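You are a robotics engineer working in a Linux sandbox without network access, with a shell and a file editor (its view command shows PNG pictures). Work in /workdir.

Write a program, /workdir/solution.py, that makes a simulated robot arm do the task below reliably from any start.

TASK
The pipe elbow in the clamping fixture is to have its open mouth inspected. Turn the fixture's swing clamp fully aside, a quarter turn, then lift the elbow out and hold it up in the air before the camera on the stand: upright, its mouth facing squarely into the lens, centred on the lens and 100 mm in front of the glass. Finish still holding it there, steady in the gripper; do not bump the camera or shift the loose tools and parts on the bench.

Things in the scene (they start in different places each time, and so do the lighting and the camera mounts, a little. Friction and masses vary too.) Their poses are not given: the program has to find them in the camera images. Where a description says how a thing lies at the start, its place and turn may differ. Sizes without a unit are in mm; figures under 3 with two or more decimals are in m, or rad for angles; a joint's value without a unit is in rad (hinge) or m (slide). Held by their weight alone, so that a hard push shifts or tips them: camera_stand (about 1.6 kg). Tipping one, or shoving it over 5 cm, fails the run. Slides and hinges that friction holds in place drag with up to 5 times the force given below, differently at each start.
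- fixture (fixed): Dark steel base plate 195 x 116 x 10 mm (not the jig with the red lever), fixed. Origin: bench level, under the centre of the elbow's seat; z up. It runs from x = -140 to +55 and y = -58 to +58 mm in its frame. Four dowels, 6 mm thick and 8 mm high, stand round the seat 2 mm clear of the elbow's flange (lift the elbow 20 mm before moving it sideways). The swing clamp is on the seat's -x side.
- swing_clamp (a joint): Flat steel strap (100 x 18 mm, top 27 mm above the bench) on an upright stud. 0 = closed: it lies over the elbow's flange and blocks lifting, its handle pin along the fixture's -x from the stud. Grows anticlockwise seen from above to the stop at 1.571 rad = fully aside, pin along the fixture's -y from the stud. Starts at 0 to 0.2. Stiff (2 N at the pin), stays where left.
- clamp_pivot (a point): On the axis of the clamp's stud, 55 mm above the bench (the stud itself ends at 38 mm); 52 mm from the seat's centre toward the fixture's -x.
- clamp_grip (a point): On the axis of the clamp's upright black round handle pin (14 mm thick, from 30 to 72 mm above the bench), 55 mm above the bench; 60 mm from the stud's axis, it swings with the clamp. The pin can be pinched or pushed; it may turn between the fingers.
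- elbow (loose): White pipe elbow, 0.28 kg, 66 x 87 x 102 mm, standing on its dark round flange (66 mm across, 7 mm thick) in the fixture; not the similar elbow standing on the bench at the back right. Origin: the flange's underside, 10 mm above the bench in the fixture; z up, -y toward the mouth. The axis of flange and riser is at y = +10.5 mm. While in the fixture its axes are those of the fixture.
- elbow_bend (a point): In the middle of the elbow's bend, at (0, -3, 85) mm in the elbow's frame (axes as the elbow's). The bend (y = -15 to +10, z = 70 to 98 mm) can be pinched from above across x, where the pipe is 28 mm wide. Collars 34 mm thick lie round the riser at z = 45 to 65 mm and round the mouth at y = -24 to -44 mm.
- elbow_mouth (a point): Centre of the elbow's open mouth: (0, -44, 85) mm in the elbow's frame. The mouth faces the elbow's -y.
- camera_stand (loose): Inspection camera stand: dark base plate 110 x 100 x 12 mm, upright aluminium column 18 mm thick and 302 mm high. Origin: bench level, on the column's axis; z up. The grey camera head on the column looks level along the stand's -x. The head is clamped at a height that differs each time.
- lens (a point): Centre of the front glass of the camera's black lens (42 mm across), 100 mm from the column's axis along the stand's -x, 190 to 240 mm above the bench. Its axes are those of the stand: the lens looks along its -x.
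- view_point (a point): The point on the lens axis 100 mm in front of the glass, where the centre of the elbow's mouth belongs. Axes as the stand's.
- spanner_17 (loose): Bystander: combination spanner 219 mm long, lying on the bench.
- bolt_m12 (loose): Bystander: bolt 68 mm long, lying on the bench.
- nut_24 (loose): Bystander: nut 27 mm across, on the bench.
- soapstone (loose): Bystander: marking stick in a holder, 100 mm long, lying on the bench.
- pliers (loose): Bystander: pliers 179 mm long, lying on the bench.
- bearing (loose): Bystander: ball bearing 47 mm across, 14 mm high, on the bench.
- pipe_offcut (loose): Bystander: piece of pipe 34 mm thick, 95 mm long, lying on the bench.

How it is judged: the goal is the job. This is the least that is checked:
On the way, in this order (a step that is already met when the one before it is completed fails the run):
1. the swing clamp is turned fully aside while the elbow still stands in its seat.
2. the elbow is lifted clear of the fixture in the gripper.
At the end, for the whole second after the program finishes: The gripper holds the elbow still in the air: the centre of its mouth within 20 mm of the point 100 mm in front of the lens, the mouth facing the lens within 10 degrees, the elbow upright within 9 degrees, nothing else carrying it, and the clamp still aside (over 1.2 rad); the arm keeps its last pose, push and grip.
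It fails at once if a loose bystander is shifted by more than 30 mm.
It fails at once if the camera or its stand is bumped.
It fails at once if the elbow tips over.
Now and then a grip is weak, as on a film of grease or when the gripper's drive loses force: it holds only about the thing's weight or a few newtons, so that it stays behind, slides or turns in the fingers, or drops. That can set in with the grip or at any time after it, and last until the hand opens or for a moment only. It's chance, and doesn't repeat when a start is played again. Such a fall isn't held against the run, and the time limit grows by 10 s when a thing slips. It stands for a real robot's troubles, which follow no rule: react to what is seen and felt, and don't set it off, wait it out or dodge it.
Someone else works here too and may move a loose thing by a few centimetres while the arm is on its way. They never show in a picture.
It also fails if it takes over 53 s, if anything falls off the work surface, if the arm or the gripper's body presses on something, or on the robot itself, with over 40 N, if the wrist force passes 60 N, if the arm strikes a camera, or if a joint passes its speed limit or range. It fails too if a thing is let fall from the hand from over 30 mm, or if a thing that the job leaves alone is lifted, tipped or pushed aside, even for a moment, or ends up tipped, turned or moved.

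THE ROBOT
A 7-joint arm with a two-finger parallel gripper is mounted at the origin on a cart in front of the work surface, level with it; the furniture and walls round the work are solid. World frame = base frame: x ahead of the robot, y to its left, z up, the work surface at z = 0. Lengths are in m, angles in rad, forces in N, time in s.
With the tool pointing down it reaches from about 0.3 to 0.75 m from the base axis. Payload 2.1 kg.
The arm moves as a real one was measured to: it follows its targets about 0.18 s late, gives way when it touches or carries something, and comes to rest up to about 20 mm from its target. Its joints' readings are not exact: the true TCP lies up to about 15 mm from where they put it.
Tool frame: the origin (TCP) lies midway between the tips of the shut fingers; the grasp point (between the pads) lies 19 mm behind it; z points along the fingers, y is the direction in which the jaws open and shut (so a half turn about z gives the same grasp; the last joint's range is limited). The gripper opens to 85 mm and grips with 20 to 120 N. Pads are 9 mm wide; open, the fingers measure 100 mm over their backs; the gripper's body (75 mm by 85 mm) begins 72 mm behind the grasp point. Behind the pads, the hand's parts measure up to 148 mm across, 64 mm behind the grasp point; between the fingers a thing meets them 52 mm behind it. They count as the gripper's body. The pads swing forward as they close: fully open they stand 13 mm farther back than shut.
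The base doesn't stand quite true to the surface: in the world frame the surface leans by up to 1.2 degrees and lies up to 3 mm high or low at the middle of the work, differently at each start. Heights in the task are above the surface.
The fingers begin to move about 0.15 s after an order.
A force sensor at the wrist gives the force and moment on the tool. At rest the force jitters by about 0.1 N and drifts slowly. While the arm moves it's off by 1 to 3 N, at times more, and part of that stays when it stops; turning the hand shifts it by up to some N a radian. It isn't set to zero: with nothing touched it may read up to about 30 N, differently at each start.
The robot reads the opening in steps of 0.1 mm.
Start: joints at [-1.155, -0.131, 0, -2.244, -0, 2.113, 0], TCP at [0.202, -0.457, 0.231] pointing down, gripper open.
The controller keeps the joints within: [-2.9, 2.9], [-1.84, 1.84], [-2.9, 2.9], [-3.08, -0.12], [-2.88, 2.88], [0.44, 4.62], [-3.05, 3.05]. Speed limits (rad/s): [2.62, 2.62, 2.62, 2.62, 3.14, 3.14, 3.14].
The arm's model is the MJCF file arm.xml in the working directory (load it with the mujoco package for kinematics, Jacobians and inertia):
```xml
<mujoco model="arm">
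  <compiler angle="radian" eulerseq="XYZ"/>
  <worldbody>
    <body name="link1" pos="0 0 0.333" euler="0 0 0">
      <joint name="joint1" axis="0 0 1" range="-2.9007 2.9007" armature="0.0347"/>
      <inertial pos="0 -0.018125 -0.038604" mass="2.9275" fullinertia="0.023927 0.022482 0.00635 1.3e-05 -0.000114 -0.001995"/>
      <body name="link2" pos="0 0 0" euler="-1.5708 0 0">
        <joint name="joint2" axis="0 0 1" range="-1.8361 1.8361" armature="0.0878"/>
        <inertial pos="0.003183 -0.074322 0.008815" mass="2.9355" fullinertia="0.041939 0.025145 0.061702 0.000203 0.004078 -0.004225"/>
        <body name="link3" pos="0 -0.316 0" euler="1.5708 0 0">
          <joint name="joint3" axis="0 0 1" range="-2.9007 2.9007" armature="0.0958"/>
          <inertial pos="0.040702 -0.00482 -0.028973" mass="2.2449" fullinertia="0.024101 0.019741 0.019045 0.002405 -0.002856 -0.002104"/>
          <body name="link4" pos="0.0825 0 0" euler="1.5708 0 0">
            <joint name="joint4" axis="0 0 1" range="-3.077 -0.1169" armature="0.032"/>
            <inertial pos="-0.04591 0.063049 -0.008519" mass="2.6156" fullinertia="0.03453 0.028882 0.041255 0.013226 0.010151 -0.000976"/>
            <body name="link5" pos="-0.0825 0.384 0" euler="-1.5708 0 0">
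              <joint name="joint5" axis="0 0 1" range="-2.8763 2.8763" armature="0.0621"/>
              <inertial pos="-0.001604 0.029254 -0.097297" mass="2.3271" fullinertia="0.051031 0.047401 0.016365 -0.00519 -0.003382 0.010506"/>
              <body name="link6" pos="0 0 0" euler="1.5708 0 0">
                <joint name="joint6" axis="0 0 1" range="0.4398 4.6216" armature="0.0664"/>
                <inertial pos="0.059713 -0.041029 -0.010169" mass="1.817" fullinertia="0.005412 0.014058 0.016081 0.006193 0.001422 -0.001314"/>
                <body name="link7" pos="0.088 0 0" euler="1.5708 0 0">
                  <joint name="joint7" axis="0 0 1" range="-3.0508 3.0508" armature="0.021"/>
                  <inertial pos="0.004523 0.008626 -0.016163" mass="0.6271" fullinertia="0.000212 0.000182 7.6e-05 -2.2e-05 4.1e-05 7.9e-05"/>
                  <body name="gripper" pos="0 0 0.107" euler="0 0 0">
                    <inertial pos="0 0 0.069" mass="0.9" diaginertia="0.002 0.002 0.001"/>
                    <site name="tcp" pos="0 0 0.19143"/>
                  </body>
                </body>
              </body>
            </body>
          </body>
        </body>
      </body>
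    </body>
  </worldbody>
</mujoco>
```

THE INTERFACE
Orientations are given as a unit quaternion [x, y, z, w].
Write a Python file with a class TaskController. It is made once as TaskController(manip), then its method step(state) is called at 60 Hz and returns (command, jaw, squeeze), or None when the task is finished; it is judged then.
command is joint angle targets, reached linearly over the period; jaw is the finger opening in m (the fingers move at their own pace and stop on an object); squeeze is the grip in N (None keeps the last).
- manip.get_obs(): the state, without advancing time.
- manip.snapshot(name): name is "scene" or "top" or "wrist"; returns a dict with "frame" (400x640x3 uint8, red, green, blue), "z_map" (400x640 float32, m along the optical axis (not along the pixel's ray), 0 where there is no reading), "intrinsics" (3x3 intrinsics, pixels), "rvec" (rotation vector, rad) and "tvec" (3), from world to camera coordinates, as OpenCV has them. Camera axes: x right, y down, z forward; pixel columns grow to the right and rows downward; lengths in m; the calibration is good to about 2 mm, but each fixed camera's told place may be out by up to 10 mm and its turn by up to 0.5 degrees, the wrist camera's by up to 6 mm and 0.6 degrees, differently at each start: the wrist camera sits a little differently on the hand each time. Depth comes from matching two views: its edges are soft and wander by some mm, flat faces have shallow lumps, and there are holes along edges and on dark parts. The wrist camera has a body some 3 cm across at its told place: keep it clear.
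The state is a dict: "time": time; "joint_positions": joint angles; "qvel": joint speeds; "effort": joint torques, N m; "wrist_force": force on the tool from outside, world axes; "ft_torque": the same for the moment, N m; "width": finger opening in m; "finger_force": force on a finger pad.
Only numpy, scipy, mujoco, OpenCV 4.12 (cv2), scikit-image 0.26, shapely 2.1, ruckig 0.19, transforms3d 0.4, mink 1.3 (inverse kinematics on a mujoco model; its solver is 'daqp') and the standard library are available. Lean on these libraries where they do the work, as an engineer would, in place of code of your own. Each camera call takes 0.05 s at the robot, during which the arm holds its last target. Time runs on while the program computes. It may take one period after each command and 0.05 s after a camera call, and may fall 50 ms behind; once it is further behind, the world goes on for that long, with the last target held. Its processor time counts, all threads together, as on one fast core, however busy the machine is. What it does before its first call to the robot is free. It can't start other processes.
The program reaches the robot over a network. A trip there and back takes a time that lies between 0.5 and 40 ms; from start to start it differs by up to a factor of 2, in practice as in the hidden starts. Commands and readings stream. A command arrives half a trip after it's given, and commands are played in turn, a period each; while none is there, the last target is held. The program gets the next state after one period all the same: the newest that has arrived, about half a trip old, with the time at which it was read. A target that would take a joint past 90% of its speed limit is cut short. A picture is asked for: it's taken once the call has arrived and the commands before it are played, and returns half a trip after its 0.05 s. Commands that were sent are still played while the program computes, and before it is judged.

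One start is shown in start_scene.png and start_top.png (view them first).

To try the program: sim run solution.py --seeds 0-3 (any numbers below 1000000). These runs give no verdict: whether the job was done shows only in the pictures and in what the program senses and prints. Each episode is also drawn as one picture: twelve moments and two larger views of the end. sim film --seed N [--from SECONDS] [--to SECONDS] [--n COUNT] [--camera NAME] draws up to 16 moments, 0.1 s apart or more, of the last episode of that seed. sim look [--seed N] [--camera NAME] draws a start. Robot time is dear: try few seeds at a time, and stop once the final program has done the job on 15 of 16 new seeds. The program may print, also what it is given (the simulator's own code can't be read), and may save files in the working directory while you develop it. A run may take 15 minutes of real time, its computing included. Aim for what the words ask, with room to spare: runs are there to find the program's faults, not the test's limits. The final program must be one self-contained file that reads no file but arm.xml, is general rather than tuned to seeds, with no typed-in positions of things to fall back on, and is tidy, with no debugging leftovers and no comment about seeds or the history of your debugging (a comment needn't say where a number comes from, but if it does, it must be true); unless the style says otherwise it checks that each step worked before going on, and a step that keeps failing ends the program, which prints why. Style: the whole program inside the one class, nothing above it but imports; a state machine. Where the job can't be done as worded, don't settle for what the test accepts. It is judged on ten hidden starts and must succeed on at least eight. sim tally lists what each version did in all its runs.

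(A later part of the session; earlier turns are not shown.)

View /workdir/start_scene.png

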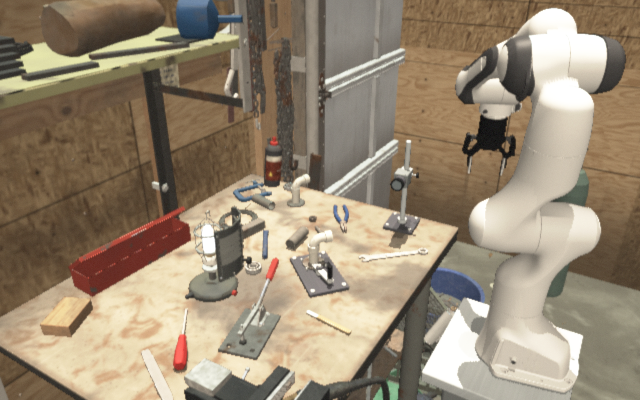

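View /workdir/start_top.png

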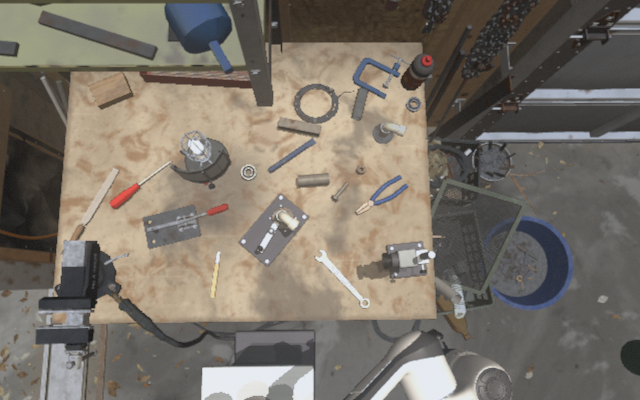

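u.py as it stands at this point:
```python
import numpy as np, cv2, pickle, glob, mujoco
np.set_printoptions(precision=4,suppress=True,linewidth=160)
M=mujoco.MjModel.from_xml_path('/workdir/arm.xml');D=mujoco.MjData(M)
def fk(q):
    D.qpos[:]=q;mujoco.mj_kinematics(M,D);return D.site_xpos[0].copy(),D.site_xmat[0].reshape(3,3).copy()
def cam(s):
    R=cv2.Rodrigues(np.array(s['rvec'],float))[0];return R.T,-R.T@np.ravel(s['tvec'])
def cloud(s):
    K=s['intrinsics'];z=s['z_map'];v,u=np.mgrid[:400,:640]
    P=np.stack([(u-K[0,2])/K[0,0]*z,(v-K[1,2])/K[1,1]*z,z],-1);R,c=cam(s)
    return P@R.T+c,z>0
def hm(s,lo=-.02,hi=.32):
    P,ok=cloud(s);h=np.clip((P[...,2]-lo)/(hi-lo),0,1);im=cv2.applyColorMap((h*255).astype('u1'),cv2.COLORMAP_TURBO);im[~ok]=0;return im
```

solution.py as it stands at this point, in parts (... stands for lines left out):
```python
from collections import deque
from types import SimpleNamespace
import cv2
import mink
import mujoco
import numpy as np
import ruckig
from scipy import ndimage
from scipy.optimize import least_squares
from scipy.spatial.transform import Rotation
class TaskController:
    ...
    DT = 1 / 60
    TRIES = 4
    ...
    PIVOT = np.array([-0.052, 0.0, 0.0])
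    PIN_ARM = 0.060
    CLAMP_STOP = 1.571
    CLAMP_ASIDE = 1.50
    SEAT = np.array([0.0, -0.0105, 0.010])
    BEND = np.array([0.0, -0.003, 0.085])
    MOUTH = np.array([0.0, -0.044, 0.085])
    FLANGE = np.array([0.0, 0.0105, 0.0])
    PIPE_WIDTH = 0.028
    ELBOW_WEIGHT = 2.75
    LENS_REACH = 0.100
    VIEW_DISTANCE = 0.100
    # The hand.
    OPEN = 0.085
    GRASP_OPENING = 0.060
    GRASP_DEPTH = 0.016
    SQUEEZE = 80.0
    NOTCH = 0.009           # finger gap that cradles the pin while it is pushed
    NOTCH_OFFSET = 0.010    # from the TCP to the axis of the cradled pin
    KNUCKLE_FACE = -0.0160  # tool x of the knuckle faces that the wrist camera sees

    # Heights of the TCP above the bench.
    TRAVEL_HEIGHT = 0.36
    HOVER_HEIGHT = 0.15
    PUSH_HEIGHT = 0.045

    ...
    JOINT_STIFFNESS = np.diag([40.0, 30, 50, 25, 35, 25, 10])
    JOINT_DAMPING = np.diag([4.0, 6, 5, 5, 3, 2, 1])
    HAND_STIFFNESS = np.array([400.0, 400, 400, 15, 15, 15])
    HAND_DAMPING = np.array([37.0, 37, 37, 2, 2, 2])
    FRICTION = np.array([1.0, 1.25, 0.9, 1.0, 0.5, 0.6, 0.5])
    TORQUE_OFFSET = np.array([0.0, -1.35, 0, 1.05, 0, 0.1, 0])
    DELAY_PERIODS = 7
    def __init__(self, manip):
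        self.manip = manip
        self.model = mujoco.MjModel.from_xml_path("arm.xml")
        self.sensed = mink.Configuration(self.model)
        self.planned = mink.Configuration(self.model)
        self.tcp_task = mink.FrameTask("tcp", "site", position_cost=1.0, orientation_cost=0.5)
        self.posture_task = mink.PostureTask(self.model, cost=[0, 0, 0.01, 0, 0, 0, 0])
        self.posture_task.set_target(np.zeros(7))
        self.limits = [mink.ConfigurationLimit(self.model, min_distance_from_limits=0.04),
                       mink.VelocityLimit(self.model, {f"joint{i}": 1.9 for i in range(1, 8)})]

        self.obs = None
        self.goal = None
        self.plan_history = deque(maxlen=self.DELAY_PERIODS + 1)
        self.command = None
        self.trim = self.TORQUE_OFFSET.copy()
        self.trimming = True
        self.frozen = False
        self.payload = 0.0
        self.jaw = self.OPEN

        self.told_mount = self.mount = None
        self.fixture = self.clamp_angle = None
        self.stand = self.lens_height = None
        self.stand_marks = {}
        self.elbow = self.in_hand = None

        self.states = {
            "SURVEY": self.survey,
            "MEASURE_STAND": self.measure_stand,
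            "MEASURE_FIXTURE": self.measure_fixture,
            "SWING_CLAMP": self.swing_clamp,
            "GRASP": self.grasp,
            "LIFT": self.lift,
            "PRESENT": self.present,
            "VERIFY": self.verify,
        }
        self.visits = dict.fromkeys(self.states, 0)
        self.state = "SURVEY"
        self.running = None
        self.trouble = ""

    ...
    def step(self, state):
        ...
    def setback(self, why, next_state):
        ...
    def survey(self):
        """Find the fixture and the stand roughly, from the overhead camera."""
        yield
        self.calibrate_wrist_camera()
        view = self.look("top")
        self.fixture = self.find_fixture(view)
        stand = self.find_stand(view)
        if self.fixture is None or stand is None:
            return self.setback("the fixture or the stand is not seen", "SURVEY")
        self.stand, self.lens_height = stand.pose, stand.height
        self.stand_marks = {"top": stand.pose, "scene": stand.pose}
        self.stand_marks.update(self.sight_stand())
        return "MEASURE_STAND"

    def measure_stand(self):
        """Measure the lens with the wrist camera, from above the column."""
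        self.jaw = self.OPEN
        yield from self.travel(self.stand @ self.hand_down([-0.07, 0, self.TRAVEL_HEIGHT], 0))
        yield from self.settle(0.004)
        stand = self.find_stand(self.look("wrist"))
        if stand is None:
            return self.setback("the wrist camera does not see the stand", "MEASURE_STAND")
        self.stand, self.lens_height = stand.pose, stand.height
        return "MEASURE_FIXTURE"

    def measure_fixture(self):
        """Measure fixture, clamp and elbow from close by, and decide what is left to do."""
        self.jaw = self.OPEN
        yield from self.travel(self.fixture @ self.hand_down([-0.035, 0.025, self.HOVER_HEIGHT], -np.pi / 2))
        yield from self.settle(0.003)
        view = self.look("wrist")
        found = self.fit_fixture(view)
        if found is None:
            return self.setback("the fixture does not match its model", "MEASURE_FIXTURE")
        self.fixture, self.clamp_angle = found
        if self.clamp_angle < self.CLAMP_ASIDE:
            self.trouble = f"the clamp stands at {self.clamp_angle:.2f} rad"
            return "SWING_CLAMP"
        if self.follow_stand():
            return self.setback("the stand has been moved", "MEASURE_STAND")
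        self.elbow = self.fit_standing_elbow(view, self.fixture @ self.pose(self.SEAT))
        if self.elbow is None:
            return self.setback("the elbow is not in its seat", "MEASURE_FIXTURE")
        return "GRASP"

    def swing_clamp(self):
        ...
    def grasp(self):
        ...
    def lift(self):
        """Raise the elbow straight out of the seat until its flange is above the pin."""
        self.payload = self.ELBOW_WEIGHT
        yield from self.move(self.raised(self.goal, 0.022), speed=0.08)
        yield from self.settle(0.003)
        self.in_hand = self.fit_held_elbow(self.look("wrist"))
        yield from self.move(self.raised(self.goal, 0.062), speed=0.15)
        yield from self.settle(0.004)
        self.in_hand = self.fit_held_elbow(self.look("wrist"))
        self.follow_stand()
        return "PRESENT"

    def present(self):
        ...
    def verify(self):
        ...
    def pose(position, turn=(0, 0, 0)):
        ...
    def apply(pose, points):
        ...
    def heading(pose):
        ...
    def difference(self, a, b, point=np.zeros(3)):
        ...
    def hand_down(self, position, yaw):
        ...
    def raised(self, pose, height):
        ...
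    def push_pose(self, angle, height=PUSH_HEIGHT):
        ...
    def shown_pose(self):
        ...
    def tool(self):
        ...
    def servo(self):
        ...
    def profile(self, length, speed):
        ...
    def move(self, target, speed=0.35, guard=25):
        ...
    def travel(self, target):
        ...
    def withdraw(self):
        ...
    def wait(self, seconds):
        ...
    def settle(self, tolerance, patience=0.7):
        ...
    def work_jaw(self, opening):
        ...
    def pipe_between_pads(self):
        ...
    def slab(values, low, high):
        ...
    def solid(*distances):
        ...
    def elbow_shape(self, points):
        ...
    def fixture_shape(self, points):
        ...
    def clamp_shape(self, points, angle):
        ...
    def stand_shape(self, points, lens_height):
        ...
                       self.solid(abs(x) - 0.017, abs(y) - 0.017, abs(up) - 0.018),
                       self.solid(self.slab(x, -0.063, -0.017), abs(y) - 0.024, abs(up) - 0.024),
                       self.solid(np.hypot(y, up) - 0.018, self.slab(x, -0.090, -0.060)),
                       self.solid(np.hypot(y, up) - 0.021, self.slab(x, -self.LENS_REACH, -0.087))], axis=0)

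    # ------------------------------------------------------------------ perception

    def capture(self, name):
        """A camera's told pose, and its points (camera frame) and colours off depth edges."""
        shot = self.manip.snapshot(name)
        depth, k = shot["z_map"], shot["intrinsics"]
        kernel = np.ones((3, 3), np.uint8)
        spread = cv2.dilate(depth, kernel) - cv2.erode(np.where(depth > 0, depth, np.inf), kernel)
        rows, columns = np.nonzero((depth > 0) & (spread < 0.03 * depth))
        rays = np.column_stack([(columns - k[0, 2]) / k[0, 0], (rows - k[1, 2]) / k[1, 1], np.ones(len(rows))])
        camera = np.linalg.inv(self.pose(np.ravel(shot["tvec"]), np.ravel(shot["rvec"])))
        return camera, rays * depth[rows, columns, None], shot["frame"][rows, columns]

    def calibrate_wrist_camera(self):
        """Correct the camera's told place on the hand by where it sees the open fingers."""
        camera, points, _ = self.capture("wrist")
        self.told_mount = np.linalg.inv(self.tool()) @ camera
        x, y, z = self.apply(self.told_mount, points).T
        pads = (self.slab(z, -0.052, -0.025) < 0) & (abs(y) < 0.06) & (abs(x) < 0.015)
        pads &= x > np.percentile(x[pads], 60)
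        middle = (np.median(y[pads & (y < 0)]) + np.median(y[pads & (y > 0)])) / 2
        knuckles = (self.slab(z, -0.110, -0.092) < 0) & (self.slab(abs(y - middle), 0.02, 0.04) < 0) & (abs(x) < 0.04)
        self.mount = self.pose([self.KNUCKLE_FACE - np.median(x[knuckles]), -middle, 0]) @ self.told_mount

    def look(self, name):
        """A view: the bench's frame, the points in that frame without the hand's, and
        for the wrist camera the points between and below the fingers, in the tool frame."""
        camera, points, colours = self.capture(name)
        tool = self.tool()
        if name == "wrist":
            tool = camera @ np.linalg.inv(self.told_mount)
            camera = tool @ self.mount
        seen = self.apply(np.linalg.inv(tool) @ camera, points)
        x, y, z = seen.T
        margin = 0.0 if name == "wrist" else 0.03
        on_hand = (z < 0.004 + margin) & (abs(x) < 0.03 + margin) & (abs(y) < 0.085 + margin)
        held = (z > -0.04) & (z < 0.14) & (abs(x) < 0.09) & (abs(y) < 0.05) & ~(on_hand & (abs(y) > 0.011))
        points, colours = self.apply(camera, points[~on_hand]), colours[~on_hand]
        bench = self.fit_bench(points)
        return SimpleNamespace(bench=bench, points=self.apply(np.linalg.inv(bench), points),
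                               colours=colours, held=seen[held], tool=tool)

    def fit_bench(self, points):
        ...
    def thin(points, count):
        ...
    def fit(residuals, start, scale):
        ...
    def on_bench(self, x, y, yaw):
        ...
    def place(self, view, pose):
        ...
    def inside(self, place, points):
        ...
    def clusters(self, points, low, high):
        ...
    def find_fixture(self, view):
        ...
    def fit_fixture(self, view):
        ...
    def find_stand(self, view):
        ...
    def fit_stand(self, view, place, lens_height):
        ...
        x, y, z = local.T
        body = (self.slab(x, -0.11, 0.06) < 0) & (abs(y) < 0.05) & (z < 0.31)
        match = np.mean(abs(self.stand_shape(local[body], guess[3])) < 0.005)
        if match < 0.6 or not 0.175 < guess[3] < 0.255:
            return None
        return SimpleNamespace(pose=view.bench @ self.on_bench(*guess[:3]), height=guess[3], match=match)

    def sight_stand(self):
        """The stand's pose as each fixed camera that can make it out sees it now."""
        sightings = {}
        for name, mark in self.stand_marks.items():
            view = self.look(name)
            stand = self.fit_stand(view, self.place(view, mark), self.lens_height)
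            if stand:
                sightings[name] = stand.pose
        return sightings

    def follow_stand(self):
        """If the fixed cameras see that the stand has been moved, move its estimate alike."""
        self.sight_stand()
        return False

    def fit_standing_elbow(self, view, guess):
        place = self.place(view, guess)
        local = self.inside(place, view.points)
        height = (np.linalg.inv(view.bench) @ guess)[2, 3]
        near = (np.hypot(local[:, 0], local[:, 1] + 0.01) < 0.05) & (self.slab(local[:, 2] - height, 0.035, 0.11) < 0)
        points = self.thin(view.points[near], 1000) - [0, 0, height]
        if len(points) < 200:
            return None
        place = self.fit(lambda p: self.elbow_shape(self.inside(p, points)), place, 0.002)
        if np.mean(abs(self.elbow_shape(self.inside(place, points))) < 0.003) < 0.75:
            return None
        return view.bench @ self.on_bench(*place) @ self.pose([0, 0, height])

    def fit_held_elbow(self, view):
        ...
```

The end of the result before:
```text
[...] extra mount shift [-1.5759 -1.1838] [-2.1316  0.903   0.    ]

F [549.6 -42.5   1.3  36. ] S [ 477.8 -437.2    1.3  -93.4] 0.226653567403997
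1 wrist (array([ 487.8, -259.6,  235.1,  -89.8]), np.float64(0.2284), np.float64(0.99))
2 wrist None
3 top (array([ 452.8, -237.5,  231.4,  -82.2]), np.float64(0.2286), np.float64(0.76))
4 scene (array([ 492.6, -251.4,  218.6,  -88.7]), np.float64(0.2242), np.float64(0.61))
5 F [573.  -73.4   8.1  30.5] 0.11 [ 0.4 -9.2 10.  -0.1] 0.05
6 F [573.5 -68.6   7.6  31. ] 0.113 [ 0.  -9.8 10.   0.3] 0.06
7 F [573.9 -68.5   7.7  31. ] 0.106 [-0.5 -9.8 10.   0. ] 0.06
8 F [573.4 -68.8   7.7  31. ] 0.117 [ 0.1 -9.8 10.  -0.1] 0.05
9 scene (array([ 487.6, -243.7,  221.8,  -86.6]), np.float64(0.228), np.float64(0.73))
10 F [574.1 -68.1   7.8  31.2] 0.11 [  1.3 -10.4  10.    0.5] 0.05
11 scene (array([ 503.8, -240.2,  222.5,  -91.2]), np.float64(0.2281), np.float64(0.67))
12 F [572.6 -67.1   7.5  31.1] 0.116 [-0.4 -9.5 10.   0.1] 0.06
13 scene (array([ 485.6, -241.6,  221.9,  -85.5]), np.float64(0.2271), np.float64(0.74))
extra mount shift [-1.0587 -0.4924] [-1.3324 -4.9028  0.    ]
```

```bash
cd /workdir; python - <<'E'
import re
s=open('solution.py').read()
s=s.replace("KNUCKLE_FACE = -0.0160","KNUCKLE_FACE = -0.0170")
s=s.replace('''        self.stand_marks = {"top": stand.pose, "scene": stand.pose}
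        self.stand_marks.update(self.sight_stand())
''','')
s=s.replace('''        self.jaw = self.OPEN
        yield from self.travel(self.stand @''','''        self.jaw = self.OPEN
        self.stand_marks = self.fixed_depths()
        yield from self.travel(self.stand @''')
s=s.replace("if self.follow_stand():","if self.stand_moved():").replace("self.follow_stand()","self.stand_moved()")
a=s.index("    def sight_stand");b=s.index("    def fit_standing_elbow")
s=s[:a]+'''    def fixed_depths(self):
        return {name: self.manip.snapshot(name) for name in ("top", "scene")}

    def stand_moved(self):
        """Whether a fixed camera now sees past where the stand was when last measured."""
        for name, now in self.fixed_depths().items():
            before = self.stand_marks[name]
            camera, points, pixels = self.unproject(before)
            x, y, z = self.apply(np.linalg.inv(self.stand) @ camera, points).T
            head = (self.slab(x, -0.14, 0.05) < 0) & (abs(y) < 0.06) & (abs(z - self.lens_height) < 0.04)
            depth = now["z_map"][pixels][head]
            change = (depth - points[head, 2])[depth > 0]
            unhidden = change[change > -0.04]
            self.dbg = (name, head.sum(), len(unhidden), np.mean(unhidden > 0.04)); print(self.dbg)
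            if len(unhidden) > 60 and np.mean(unhidden > 0.04) > 0.07:
                return True
        return False

'''+s[b:]
a=s.index("    def capture");b=s.index("    def calibrate_wrist")
s=s[:a]+'''    def unproject(self, shot):
        """A camera's told pose, its points (camera frame) off depth edges, and their pixels."""
        depth, k = shot["z_map"], shot["intrinsics"]
        kernel = np.ones((3, 3), np.uint8)
        spread = cv2.dilate(depth, kernel) - cv2.erode(np.where(depth > 0, depth, np.inf), kernel)
        rows, columns = np.nonzero((depth > 0) & (spread < 0.03 * depth))
        rays = np.column_stack([(columns - k[0, 2]) / k[0, 0], (rows - k[1, 2]) / k[1, 1], np.ones(len(rows))])
        camera = np.linalg.inv(self.pose(np.ravel(shot["tvec"]), np.ravel(shot["rvec"])))
        return camera, rays * depth[rows, columns, None], (rows, columns)

'''+s[b:]
s=s.replace('self.capture("wrist")','self.unproject(self.manip.snapshot("wrist"))')
s=s.replace('''        camera, points, colours = self.capture(name)
''','''        shot = self.manip.snapshot(name)
        camera, points, pixels = self.unproject(shot)
''').replace("colours[~on_hand]\n",'shot["frame"][pixels][~on_hand]\n')
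open('solution.py','w').write(s)
E
cat > wrap.txt <<'E'


import pickle as _pk, time as _t
_Base = TaskController
class _Man:
    def __init__(s, m, c): s.m, s.c = m, c
    def snapshot(s, n):
        d = s.m.snapshot(n); s.c._shots.append((n, d, s.c.obs, s.c.state)); return d
    def get_obs(s): return s.m.get_obs()
class TaskController(_Base):
    def __init__(s, m):
        s._shots = []; s._log = []; s._last = None; s._tag = None
        _Base.__init__(s, _Man(m, s))
    def _p(s, T): return None if T is None else np.r_[T[:3,3]*1e3, np.degrees(Rotation.from_matrix(T[:3,:3]).as_euler('xyz'))].round(1).tolist()
    def fit_held_elbow(s, v):
        r = _Base.fit_held_elbow(s, v)
        nom = s.hand_down(s.BEND - [0, 0, s.GRASP_DEPTH], -np.pi / 2)
        print(f"   {s.obs['time']:.1f} held", None if r is None else s._p(nom @ r), 'w', round(s.obs['width']*1e3,1), 'ff', round(s.obs['finger_force'],1)); return r
    def fit_fixture(s, v):
        r = _Base.fit_fixture(s, v); print('   fixture', r and (s._p(r[0]), round(r[1],3))); return r
    def step(s, st):
        if s._tag is None: s._tag = f"{st['wrist_force'][0]:.2f}_{int(_t.time())%100000}"; print('tag', s._tag)
        try: r = _Base.step(s, st)
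        except Exception:
            import traceback; traceback.print_exc(); print(traceback.format_exc()); r = None
        if s.state != s._last: print(f"{st['time']:.1f} {s.state}", s._p(s.stand) if s._last=='MEASURE_STAND' else ''); s._last = s.state
        s._log.append((st, s.state, s.goal.copy(), None if r is None else r[0].copy(), s.jaw))
        if r is None or (st['time'] > 62 and len(s._log)%60==0):
            _pk.dump(dict(log=s._log, shots=s._shots, fixture=s.fixture, stand=s.stand, h=s.lens_height, mount=s.mount, told=s.told_mount, in_hand=s.in_hand), open(f'/workdir/data/run_{s._tag}.pkl', 'wb'))
        return r
E
cat solution.py wrap.txt > dbg.py; sim run dbg.py --seeds 0-1
```

```text
seed 0: ran (46.89 s, 2.77 s of it while the program computed)
  peaks (forces smoothed over 0.04 s; joint_speed as a share of its limit): {'wrist_N': 15.38, 'joint_speed': 0.52}
  printed:
    tag 4.59_25291
    0.0 SURVEY 
    0.0 MEASURE_STAND 
    4.7 MEASURE_FIXTURE [553.5, -364.1, 10.3, -0.4, -0.5, -69.2]
       fixture ([606.1, -171.9, 11.0, -0.1, -0.1, -22.7], np.float64(0.105))
    7.6 SWING_CLAMP 
    13.7 MEASURE_FIXTURE 
       fixture ([605.4, -172.3, 10.9, -0.1, -0.1, -23.0], np.float64(1.587))
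    ('top', np.int64(498), 478, np.float64(0.0))
    ('scene', np.int64(215), 207, np.float64(0.024154589371980676))
    15.4 GRASP 
    20.0 s, GRASP: the fingers closed to 22 mm; going to MEASURE_FIXTURE
    20.0 MEASURE_FIXTURE 
       fixture ([605.1, -172.1, 10.8, -0.1, -0.1, -22.8], np.float64(1.588))
    ('top', np.int64(498), 490, np.float64(0.0))
    ('scene', np.int64(215), 181, np.float64(0.0))
    20.8 GRASP 
    25.1 s, GRASP: the fingers closed to 22 mm; going to MEASURE_FIXTURE
    25.1 MEASURE_FIXTURE 
       fixture ([605.0, -171.9, 10.8, -0.1, -0.1, -22.7], np.float64(1.586))
    ('top', np.int64(498), 485, np.float64(0.002061855670103093))
    ('scene', np.int64(215), 190, np.float64(0.005263157894736842))
    25.9 GRASP 
    30.0 s, GRASP: the fingers closed to 22 mm; going to MEASURE_FIXTURE
    30.0 MEASURE_FIXTURE 
       fixture ([605.3, -172.1, 10.8, -0.1, -0.1, -22.7], np.float64(1.578))
    ('top', np.int64(498), 487, np.float64(0.0))
    ('scene', np.int64(215), 199, np.float64(0.010050251256281407))
    30.9 GRASP 
    35.1 s, GRASP: the fingers closed to 22 mm; going to MEASURE_FIXTURE
    35.1 MEASURE_FIXTURE 
       fixture ([605.6, -172.1, 10.8, -0.1, -0.1, -22.6], np.float64(1.577))
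    ('top', np.int64(498), 476, np.float64(0.0021008403361344537))
    ('scene', np.int64(215), 195, np.float64(0.0))
    36.0 GRASP 
    40.1 s, GRASP: the fingers closed to 22 mm; going to MEASURE_FIXTURE
    40.1 MEASURE_FIXTURE 
       fixture ([605.5, -172.4, 10.8, -0.0, -0.1, -22.8], np.float64(1.566))
    ('top', np.int64(498), 472, np.float64(0.00211864406779661))
    ('scene', np.int64(215), 186, np.float64(0.005376344086021506))
    41.0 GRASP 
    45.5 s, GRASP: the fingers closed to 22 mm; going to MEASURE_FIXTURE
    Giving up: MEASURE_FIXTURE keeps failing; the fingers closed to 22 mm.
    45.5 MEASURE_FIXTURE 
seed 1: ran (47.31 s, 2.46 s of it while the program computed)
  peaks (forces smoothed over 0.04 s; joint_speed as a share of its limit): {'wrist_N': 17.21, 'joint_speed': 0.51}
  printed:
    tag 1.35_25291
    0.0 SURVEY 
    0.0 MEASURE_STAND 
    4.4 MEASURE_FIXTURE [484.9, -464.0, 11.6, -1.0, -1.3, -89.7]
       fixture ([573.8, -67.3, 7.7, -0.6, 0.7, 30.9], np.float64(0.118))
    7.7 SWING_CLAMP 
    14.4 MEASURE_FIXTURE 
       fixture ([573.5, -67.5, 7.5, -0.6, 0.8, 31.1], np.float64(1.577))
    ('top', np.int64(508), 482, np.float64(0.0))
    ('scene', np.int64(225), 220, np.float64(0.0))
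    16.0 GRASP 
    20.4 s, GRASP: the fingers closed to 22 mm; going to MEASURE_FIXTURE
    20.4 MEASURE_FIXTURE 
       fixture ([572.8, -67.8, 7.5, -0.6, 0.8, 31.2], np.float64(1.595))
    ('top', np.int64(508), 499, np.float64(0.0))
    ('scene', np.int64(225), 214, np.float64(0.004672897196261682))
    21.3 GRASP 
    25.6 s, GRASP: the fingers closed to 22 mm; going to MEASURE_FIXTURE
    25.6 MEASURE_FIXTURE 
       fixture ([573.3, -67.5, 7.5, -0.6, 0.8, 31.2], np.float64(1.577))
    ('top', np.int64(508), 496, np.float64(0.0))
    ('scene', np.int64(225), 225, np.float64(0.0))
    26.4 GRASP 
    30.7 s, GRASP: the fingers closed to 22 mm; going to MEASURE_FIXTURE
    30.7 MEASURE_FIXTURE 
       fixture ([573.0, -67.8, 7.5, -0.6, 0.8, 31.1], np.float64(1.594))
    ('top', np.int64(508), 506, np.float64(0.003952569169960474))
    ('scene', np.int64(225), 222, np.float64(0.0))
    31.6 GRASP 
    35.8 s, GRASP: the fingers closed to 22 mm; going to MEASURE_FIXTURE
    35.8 MEASURE_FIXTURE 
       fixture ([573.3, -67.6, 7.5, -0.6, 0.8, 31.1], np.float64(1.582))
    ('top', np.int64(508), 497, np.float64(0.0))
    ('scene', np.int64(225), 220, np.float64(0.0))
    36.6 GRASP 
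    40.8 s, GRASP: the fingers closed to 22 mm; going to MEASURE_FIXTURE
    40.8 MEASURE_FIXTURE 
       fixture ([572.7, -67.7, 7.5, -0.6, 0.8, 31.2], np.float64(1.58))
    ('top', np.int64(508), 484, np.float64(0.0))
    ('scene', np.int64(225), 220, np.float64(0.0))
    41.7 GRASP 
    45.8 s, GRASP: the fingers closed to 22 mm; going to MEASURE_FIXTURE
    Giving up: MEASURE_FIXTURE keeps failing; the fingers closed to 22 mm.
    45.8 MEASURE_FIXTURE 
seed 0 drawn, picture: /workdir/pics/film_10_0.png
seed 1 drawn, picture: /workdir/pics/film_10_1.png
2 run
```

```bash
cd /workdir; cat > tr.py <<'E'
from u import *
import sys
d=pickle.load(open(glob.glob(f'data/run_{sys.argv[1]}*')[-1],'rb'));a,b,k=float(sys.argv[2]),float(sys.argv[3]),int(sys.argv[4])
Fi=np.linalg.inv(d['fixture']);F0=None
for st,s,g,c,j in d['log'][::k]:
    if a<=st['time']<=b:
        p,R=fk(st['joint_positions']);F0=st['wrist_force'] if F0 is None else F0
        print(f"{st['time']:.2f} {s[:8]:8}",((Fi@g)[:3,3]*1e3).round(1),((Fi@[*p,1])[:3]*1e3).round(1),(Fi[:3,:3]@(st['wrist_force']-F0)).round(1),round(st['width']*1e3,1),round(st['finger_force'],1),round(abs(st['qvel']).max(),3))
E
python tr.py 4.59_25291 6.5 20.2 8; python -c "
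from u import *
d=pickle.load(open('data/run_4.59_25291.pkl','rb'))
"; sim film --seed 0 --from 17 --to 19.4 --n 6 --camera wrist
```

```text
6.59 MEASURE_ [-41.8  38.1 262.2] [-41.8  37.2 297.1] [0. 0. 0.] 85.0 0.0 0.732
6.72 MEASURE_ [-41.9  38.1 216. ] [-41.7  37.4 253.2] [1.1 0.6 0.7] 85.0 0.0 0.833
6.86 MEASURE_ [-41.9  38.1 177.3] [-41.   37.3 207.8] [1.3 0.5 0.3] 85.0 0.0 0.737
6.99 MEASURE_ [-41.9  38.2 153.8] [-41.   37.4 172.5] [ 0.8  0.6 -1.1] 85.0 0.0 0.473
7.12 MEASURE_ [-42.   38.2 145.7] [-41.6  37.3 154. ] [-0.   0.8 -0.6] 85.0 0.0 0.203
7.26 MEASURE_ [-42.   38.2 145.2] [-42.2  37.4 149.6] [ 0.3  0.8 -0.4] 85.0 0.0 0.025
7.39 MEASURE_ [-42.   38.2 145.2] [-42.1  37.6 148.9] [0.3 0.8 0.5] 85.0 0.0 0.024
7.53 MEASURE_ [-42.   38.2 145.2] [-41.9  37.7 146.6] [ 0.5  1.  -0.2] 85.0 0.0 0.035
7.84 SWING_CL [-42.   38.1 145.1] [-42.1  37.6 144.9] [ 0.5  0.9 -0.3] 85.0 0.0 0.002
7.97 SWING_CL [-46.1  36.8 142.4] [-42.2  37.6 144.9] [0.8 0.8 0. ] 85.0 0.0 0.03
8.11 SWING_CL [-61.2  32.  132.6] [-47.3  36.6 141.7] [1.6 0.8 1. ] 66.6 0.0 0.403
8.24 SWING_CL [-82.9  25.1 118.3] [-64.8  32.6 130.6] [1.  1.2 0.5] 46.6 0.0 0.74
8.38 SWING_CL [-101.8   19.   105.9] [-87.2  25.6 115.9] [ 0.1 -0.6 -0.3] 26.6 0.0 0.701
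8.51 SWING_CL [-109.9   16.5  100.6] [-104.3   19.5  104.8] [-1.4  1.1 -0.8] 9.2 0.0 0.373
8.64 SWING_CL [-110.6   16.2  100.1] [-109.9   18.   101.5] [-0.1 -0.1 -0.4] 9.0 0.0 0.031
8.78 SWING_CL [-110.6   16.2  100.1] [-110.    17.5  101.4] [ 0.8  0.8 -0.1] 9.0 0.0 0.028
8.91 SWING_CL [-110.6   16.2  100. ] [-110.2   17.1  101.2] [ 0.5  0.6 -0. ] 9.0 0.0 0.011
9.04 SWING_CL [-110.6   16.2   95. ] [-110.6   16.9  100.6] [0.4 0.4 0.7] 9.0 0.0 0.04
9.18 SWING_CL [-110.6   16.2   80.7] [-110.7   16.7   93.8] [0.5 0.5 0.9] 9.0 0.0 0.248
9.31 SWING_CL [-110.6   16.2   64.7] [-110.9   16.6   77.6] [ 0.5  0.1 -0.5] 9.0 0.0 0.295
9.44 SWING_CL [-110.6   16.2   50.3] [-110.6   16.6   61.3] [0.1 0.9 0.7] 9.0 0.0 0.27
9.57 SWING_CL [-110.6   16.2   45.2] [-109.8   16.7   48.8] [ 0.8  0.7 -1.3] 9.0 0.0 0.14
9.71 SWING_CL [-110.6   16.2   45.1] [-109.7   16.6   46.5] [ 0.4  0.6 -0.1] 9.0 0.0 0.009
9.84 SWING_CL [-110.6   16.1   45.1] [-110.    16.6   46.3] [0.5 0.5 0.2] 9.0 0.0 0.017
9.97 SWING_CL [-111.4   12.1   45.1] [-110.7   16.3   45.6] [-0.   0.9  0.1] 9.0 0.0 0.111
10.11 SWING_CL [-112.1    5.4   45.1] [-111.7   11.9   44.6] [ 0.8  0.8 -0.3] 9.0 0.0 0.794
10.24 SWING_CL [-112.    -1.3   45.1] [-112.6    6.    44.5] [-1.5  7.3 -0.7] 9.0 2.8 0.715
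10.38 SWING_CL [-111.2   -7.9   45.1] [-113.3    6.    44.5] [-1.6  8.1 -0.4] 9.0 2.8 0.686
10.51 SWING_CL [-109.7  -14.4   45.1] [-113.4    2.6   44.5] [-4.4  8.2  2.3] 9.0 3.7 0.768
10.64 SWING_CL [-107.5  -20.7   45.1] [-112.1   -8.5   44.4] [-1.2  7.4 -0.7] 9.0 3.2 0.847
10.78 SWING_CL [-104.6  -26.6   45.1] [-109.1  -18.4   44.3] [-3.4  8.   0.7] 9.0 3.6 0.788
10.91 SWING_CL [-101.   -32.2   45.1] [-106.9  -23.7   44.3] [-2.   9.3 -0.6] 9.0 4.0 0.715
11.04 SWING_CL [-96.9 -37.3  45.1] [-104.9  -27.8   44.3] [-3.   9.5 -0.8] 9.0 4.1 0.737
11.18 SWING_CL [-92.3 -42.   45.1] [-100.9  -33.7   44.3] [-5.1  9.8 -1.4] 9.0 4.5 0.762
11.31 SWING_CL [-87.2 -46.   45.1] [-95.2 -40.   44.2] [-4.4  9.1  0.3] 9.0 4.6 0.745
11.44 SWING_CL [-81.6 -49.5  45.1] [-90.3 -44.3  44.2] [-4.9  9.1 -1.6] 9.0 4.5 0.719
11.57 SWING_CL [-75.8 -52.3  45.1] [-85.7 -47.8  44.2] [-6.2  9.3 -0.1] 9.0 4.4 0.714
11.71 SWING_CL [-69.7 -54.5  45.2] [-79.4 -51.2  44.2] [-7.   8.9  0.6] 9.0 4.7 0.713
11.84 SWING_CL [-63.4 -56.   45.2] [-74.5 -53.4  44.3] [-7.9  7.7  0.2] 9.0 4.5 0.692
11.97 SWING_CL [-57.  -56.7  45.2] [-68.4 -55.4  44.3] [-8.   7.2  0.2] 9.0 4.5 0.69
12.11 SWING_CL [-54.5 -56.8  45.2] [-63.1 -56.4  44.1] [-12.9   7.    2.5] 9.0 5.4 0.54
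12.24 SWING_CL [-55.9 -56.5  45.2] [-62.6 -55.6  44.1] [-6.5  0.6 -0.4] 9.0 3.4 0.05
12.38 SWING_CL [-60.9 -55.7  45.2] [-62.7 -55.5  44. ] [-7.1  1.3  1.6] 9.0 3.0 0.43
12.51 SWING_CL [-67.2 -54.5  45.2] [-62.6 -54.6  44.2] [-2.4  1.6 -1.2] 9.0 0.9 0.706
12.64 SWING_CL [-71.5 -53.8  45.2] [-62.6 -53.6  45.2] [-0.6  0.8  0.2] 9.0 0.0 0.572
12.78 SWING_CL [-72.5 -53.6  45.2] [-65.8 -53.4  46.6] [-0.3  0.9 -0.2] 9.0 0.0 0.147
12.91 SWING_CL [-72.5 -53.6  46. ] [-68.7 -53.5  46.9] [-0.   0.5 -0.1] 9.0 0.0 0.034
13.04 SWING_CL [-72.5 -53.6  55.6] [-70.2 -53.4  47.5] [ 0.2  0.6 -0.7] 9.0 0.0 0.074
13.18 SWING_CL [-72.5 -53.6  79.9] [-71.2 -53.2  59. ] [-0.1  0.8 -1.1] 9.0 0.0 0.33
13.31 SWING_CL [-72.5 -53.6 110.9] [-71.7 -53.3  86.2] [ 0.3  0.6 -1. ] 9.0 0.0 0.553
13.44 SWING_CL [-72.5 -53.6 137. ] [-71.6 -53.4 118.3] [-0.8  1.3  1.5] 9.0 0.0 0.521
13.57 SWING_CL [-72.5 -53.6 148.7] [-71.9 -53.5 140.8] [-0.1  0.6  1. ] 9.0 0.0 0.279
13.71 SWING_CL [-72.5 -53.6 150.2] [-72.5 -53.5 147.1] [-0.1  0.6  0.5] 9.0 0.0 0.035
13.84 MEASURE_ [-72.2 -53.  150.2] [-72.9 -53.5 147.1] [-0.1  0.6 -0.3] 9.0 0.0 0.011
13.97 MEASURE_ [-70.4 -49.2 150.2] [-72.  -52.5 148.6] [-0.9  0.1  1. ] 20.0 0.0 0.305
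14.11 MEASURE_ [-66.4 -40.7 150.2] [-69.9 -47.2 151. ] [-0.2  0.5  0.9] 39.9 0.0 0.836
14.24 MEASURE_ [-60.5 -28.4 150.2] [-65.7 -37.7 151.5] [-0.4  0.2 -0.1] 60.0 0.0 1.344
14.38 MEASURE_ [-54.  -14.9 150.2] [-59.7 -25.6 150. ] [ 0.7 -0.3  0.6] 79.9 0.0 1.555
14.51 MEASURE_ [-47.6  -1.4 150.2] [-53.  -12.8 148.7] [0.2 0.9 1.2] 85.0 0.0 1.538
14.64 MEASURE_ [-41.5  11.3 150.2] [-46.4   0.5 148.9] [ 0.5  0.4 -0.3] 85.0 0.0 1.531
14.78 MEASURE_ [-37.2  20.4 150.2] [-40.7  13.1 149.9] [0.9 0.9 1.3] 85.0 0.0 1.203
14.91 MEASURE_ [-35.1  24.8 150.2] [-37.   21.5 150.5] [ 0.1  0.3 -0.5] 85.0 0.0 0.656
15.04 MEASURE_ [-34.7  25.6 150.2] [-35.2  24.6 150.2] [ 0.2  0.9 -0.1] 85.0 0.0 0.158
15.18 MEASURE_ [-34.7  25.6 150.2] [-35.1  24.5 149.9] [0.3 0.5 0.2] 85.0 0.0 0.011
15.31 MEASURE_ [-34.7  25.6 150.2] [-35.1  24.6 149.9] [ 0.2  0.6 -0. ] 85.0 0.0 0.024
16.12 GRASP    [-34.6  25.6 150.1] [-34.8  24.6 150.2] [ 0.4  0.6 -0.1] 85.0 0.0 0.001
16.25 GRASP    [-31.5  22.1 148.2] [-34.7  24.6 150.1] [0.1 0.6 0.1] 85.0 0.0 0.026
16.38 GRASP    [-21.   10.6 141.9] [-30.4  21.  147.4] [-0.7  0.9  0.3] 66.6 0.0 0.212
16.52 GRASP    [ -8.4  -3.2 134.2] [-18.9   8.3 139.9] [-0.2  1.6  0.4] 60.0 0.0 0.328
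16.65 GRASP    [ -1.  -11.3 129.7] [ -6.5  -6.  132.3] [ 1.1 -0.1 -0.3] 60.0 0.0 0.247
16.78 GRASP    [  0.  -12.4 129.1] [ -0.6 -12.5 129.2] [ 1.2 -0.  -0.4] 60.0 0.0 0.018
16.92 GRASP    [  0.  -12.4 129.1] [ -0.3 -12.  129.8] [0.5 0.8 0.1] 60.0 0.0 0.005
17.05 GRASP    [  0.  -12.4 127.8] [ -0.2 -11.9 129.9] [ 0.6  0.4 -0.2] 60.0 0.0 0.002
17.18 GRASP    [  0.  -12.4 117.5] [  0.  -11.9 127.9] [0.1 0.8 1.1] 60.0 0.0 0.112
17.32 GRASP    [  0.  -12.5 101.7] [  0.3 -11.9 115. ] [0.1 0.6 0.3] 60.0 0.0 0.264
17.45 GRASP    [  0.  -12.5  86.5] [  0.1 -11.8  97.4] [ 0.2  0.4 -0.9] 60.0 0.0 0.248
17.58 GRASP    [  0.  -12.5  79.5] [  0.3 -11.8  83.3] [ 0.4  1.  -1.5] 60.0 0.0 0.153
17.72 GRASP    [  0.  -12.5  79.1] [  0.4 -11.8  80.2] [-0.2  0.7 -0.4] 60.0 0.0 0.018
17.85 GRASP    [  0.  -12.5  79.1] [  0.7 -11.8  81. ] [ 0.5  1.  -0.3] 60.0 0.0 0.012
17.98 GRASP    [  0.  -12.5  79.1] [ -0.1 -12.   80.3] [ 0.   0.8 -0.1] 60.0 0.0 0.012
18.12 GRASP    [  0.  -12.5  79.1] [ -0.3 -12.1  80.1] [0.5 0.8 0.1] 60.0 0.0 0.007
18.25 GRASP    [  0.  -12.5  79.1] [ -0.1 -12.1  80.1] [ 0.4  0.6 -0. ] 51.5 0.0 0.001
18.38 GRASP    [  0.  -12.5  79.1] [ -0.1 -12.1  80.1] [ 0.5  1.  -0. ] 31.6 0.0 0.001
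18.52 GRASP    [  0.  -12.5  79.1] [  0.5 -12.1  80.7] [0.5 0.6 1.2] 22.1 81.8 0.003
18.65 GRASP    [  0.  -12.5  79.1] [  0.5 -12.1  80.7] [0.6 0.7 0.9] 22.1 81.7 0.001
18.78 GRASP    [  0.  -12.5  79.1] [  0.4 -12.1  80.7] [ 0.4  0.9 -1.7] 23.6 51.8 0.012
18.92 GRASP    [  0.  -12.5  79.1] [ -0.3 -12.2  78.8] [ 0.7  0.8 -0.1] 43.0 0.0 0.013
19.05 GRASP    [  0.  -12.5  79.1] [ -0.4 -12.2  78.6] [ 0.7  0.6 -0.2] 59.9 0.0 0.001
19.18 GRASP    [  0.  -12.5  79.1] [ -0.4 -12.2  78.6] [0.6 0.5 0.3] 60.0 0.0 0.002
19.32 GRASP    [  0.  -12.5  81.9] [ -0.4 -12.2  78.6] [ 0.6  0.6 -0.2] 60.0 0.0 0.002
19.45 GRASP    [  0.  -12.5  96.8] [  0.5 -12.2  82.7] [-0.1  0.9 -1.3] 60.0 0.0 0.127
19.58 GRASP    [  0.  -12.4 120.4] [  0.3 -12.2 100.4] [ 0.9  1.  -1.1] 60.0 0.0 0.374
19.72 GRASP    [  0.  -12.4 141.3] [ -0.2 -12.3 125.8] [-0.2  0.2  0.6] 60.0 0.0 0.394
19.85 GRASP    [  0.  -12.4 149.6] [ -0.2 -12.4 144.7] [0.2 0.1 0.8] 60.0 0.0 0.194
19.98 MEASURE_ [  0.  -12.4 150.1] [ -0.2 -12.4 148.4] [0.2 0.5 0.1] 60.0 0.0 0.013
20.12 MEASURE_ [ -2.6  -9.6 150.1] [ -0.4 -12.4 147.9] [ 0.3  0.7 -0.1] 60.0 0.0 0.01
picture: /workdir/pics/part_0_0.png
```

View /workdir/pics/part_0_0.png

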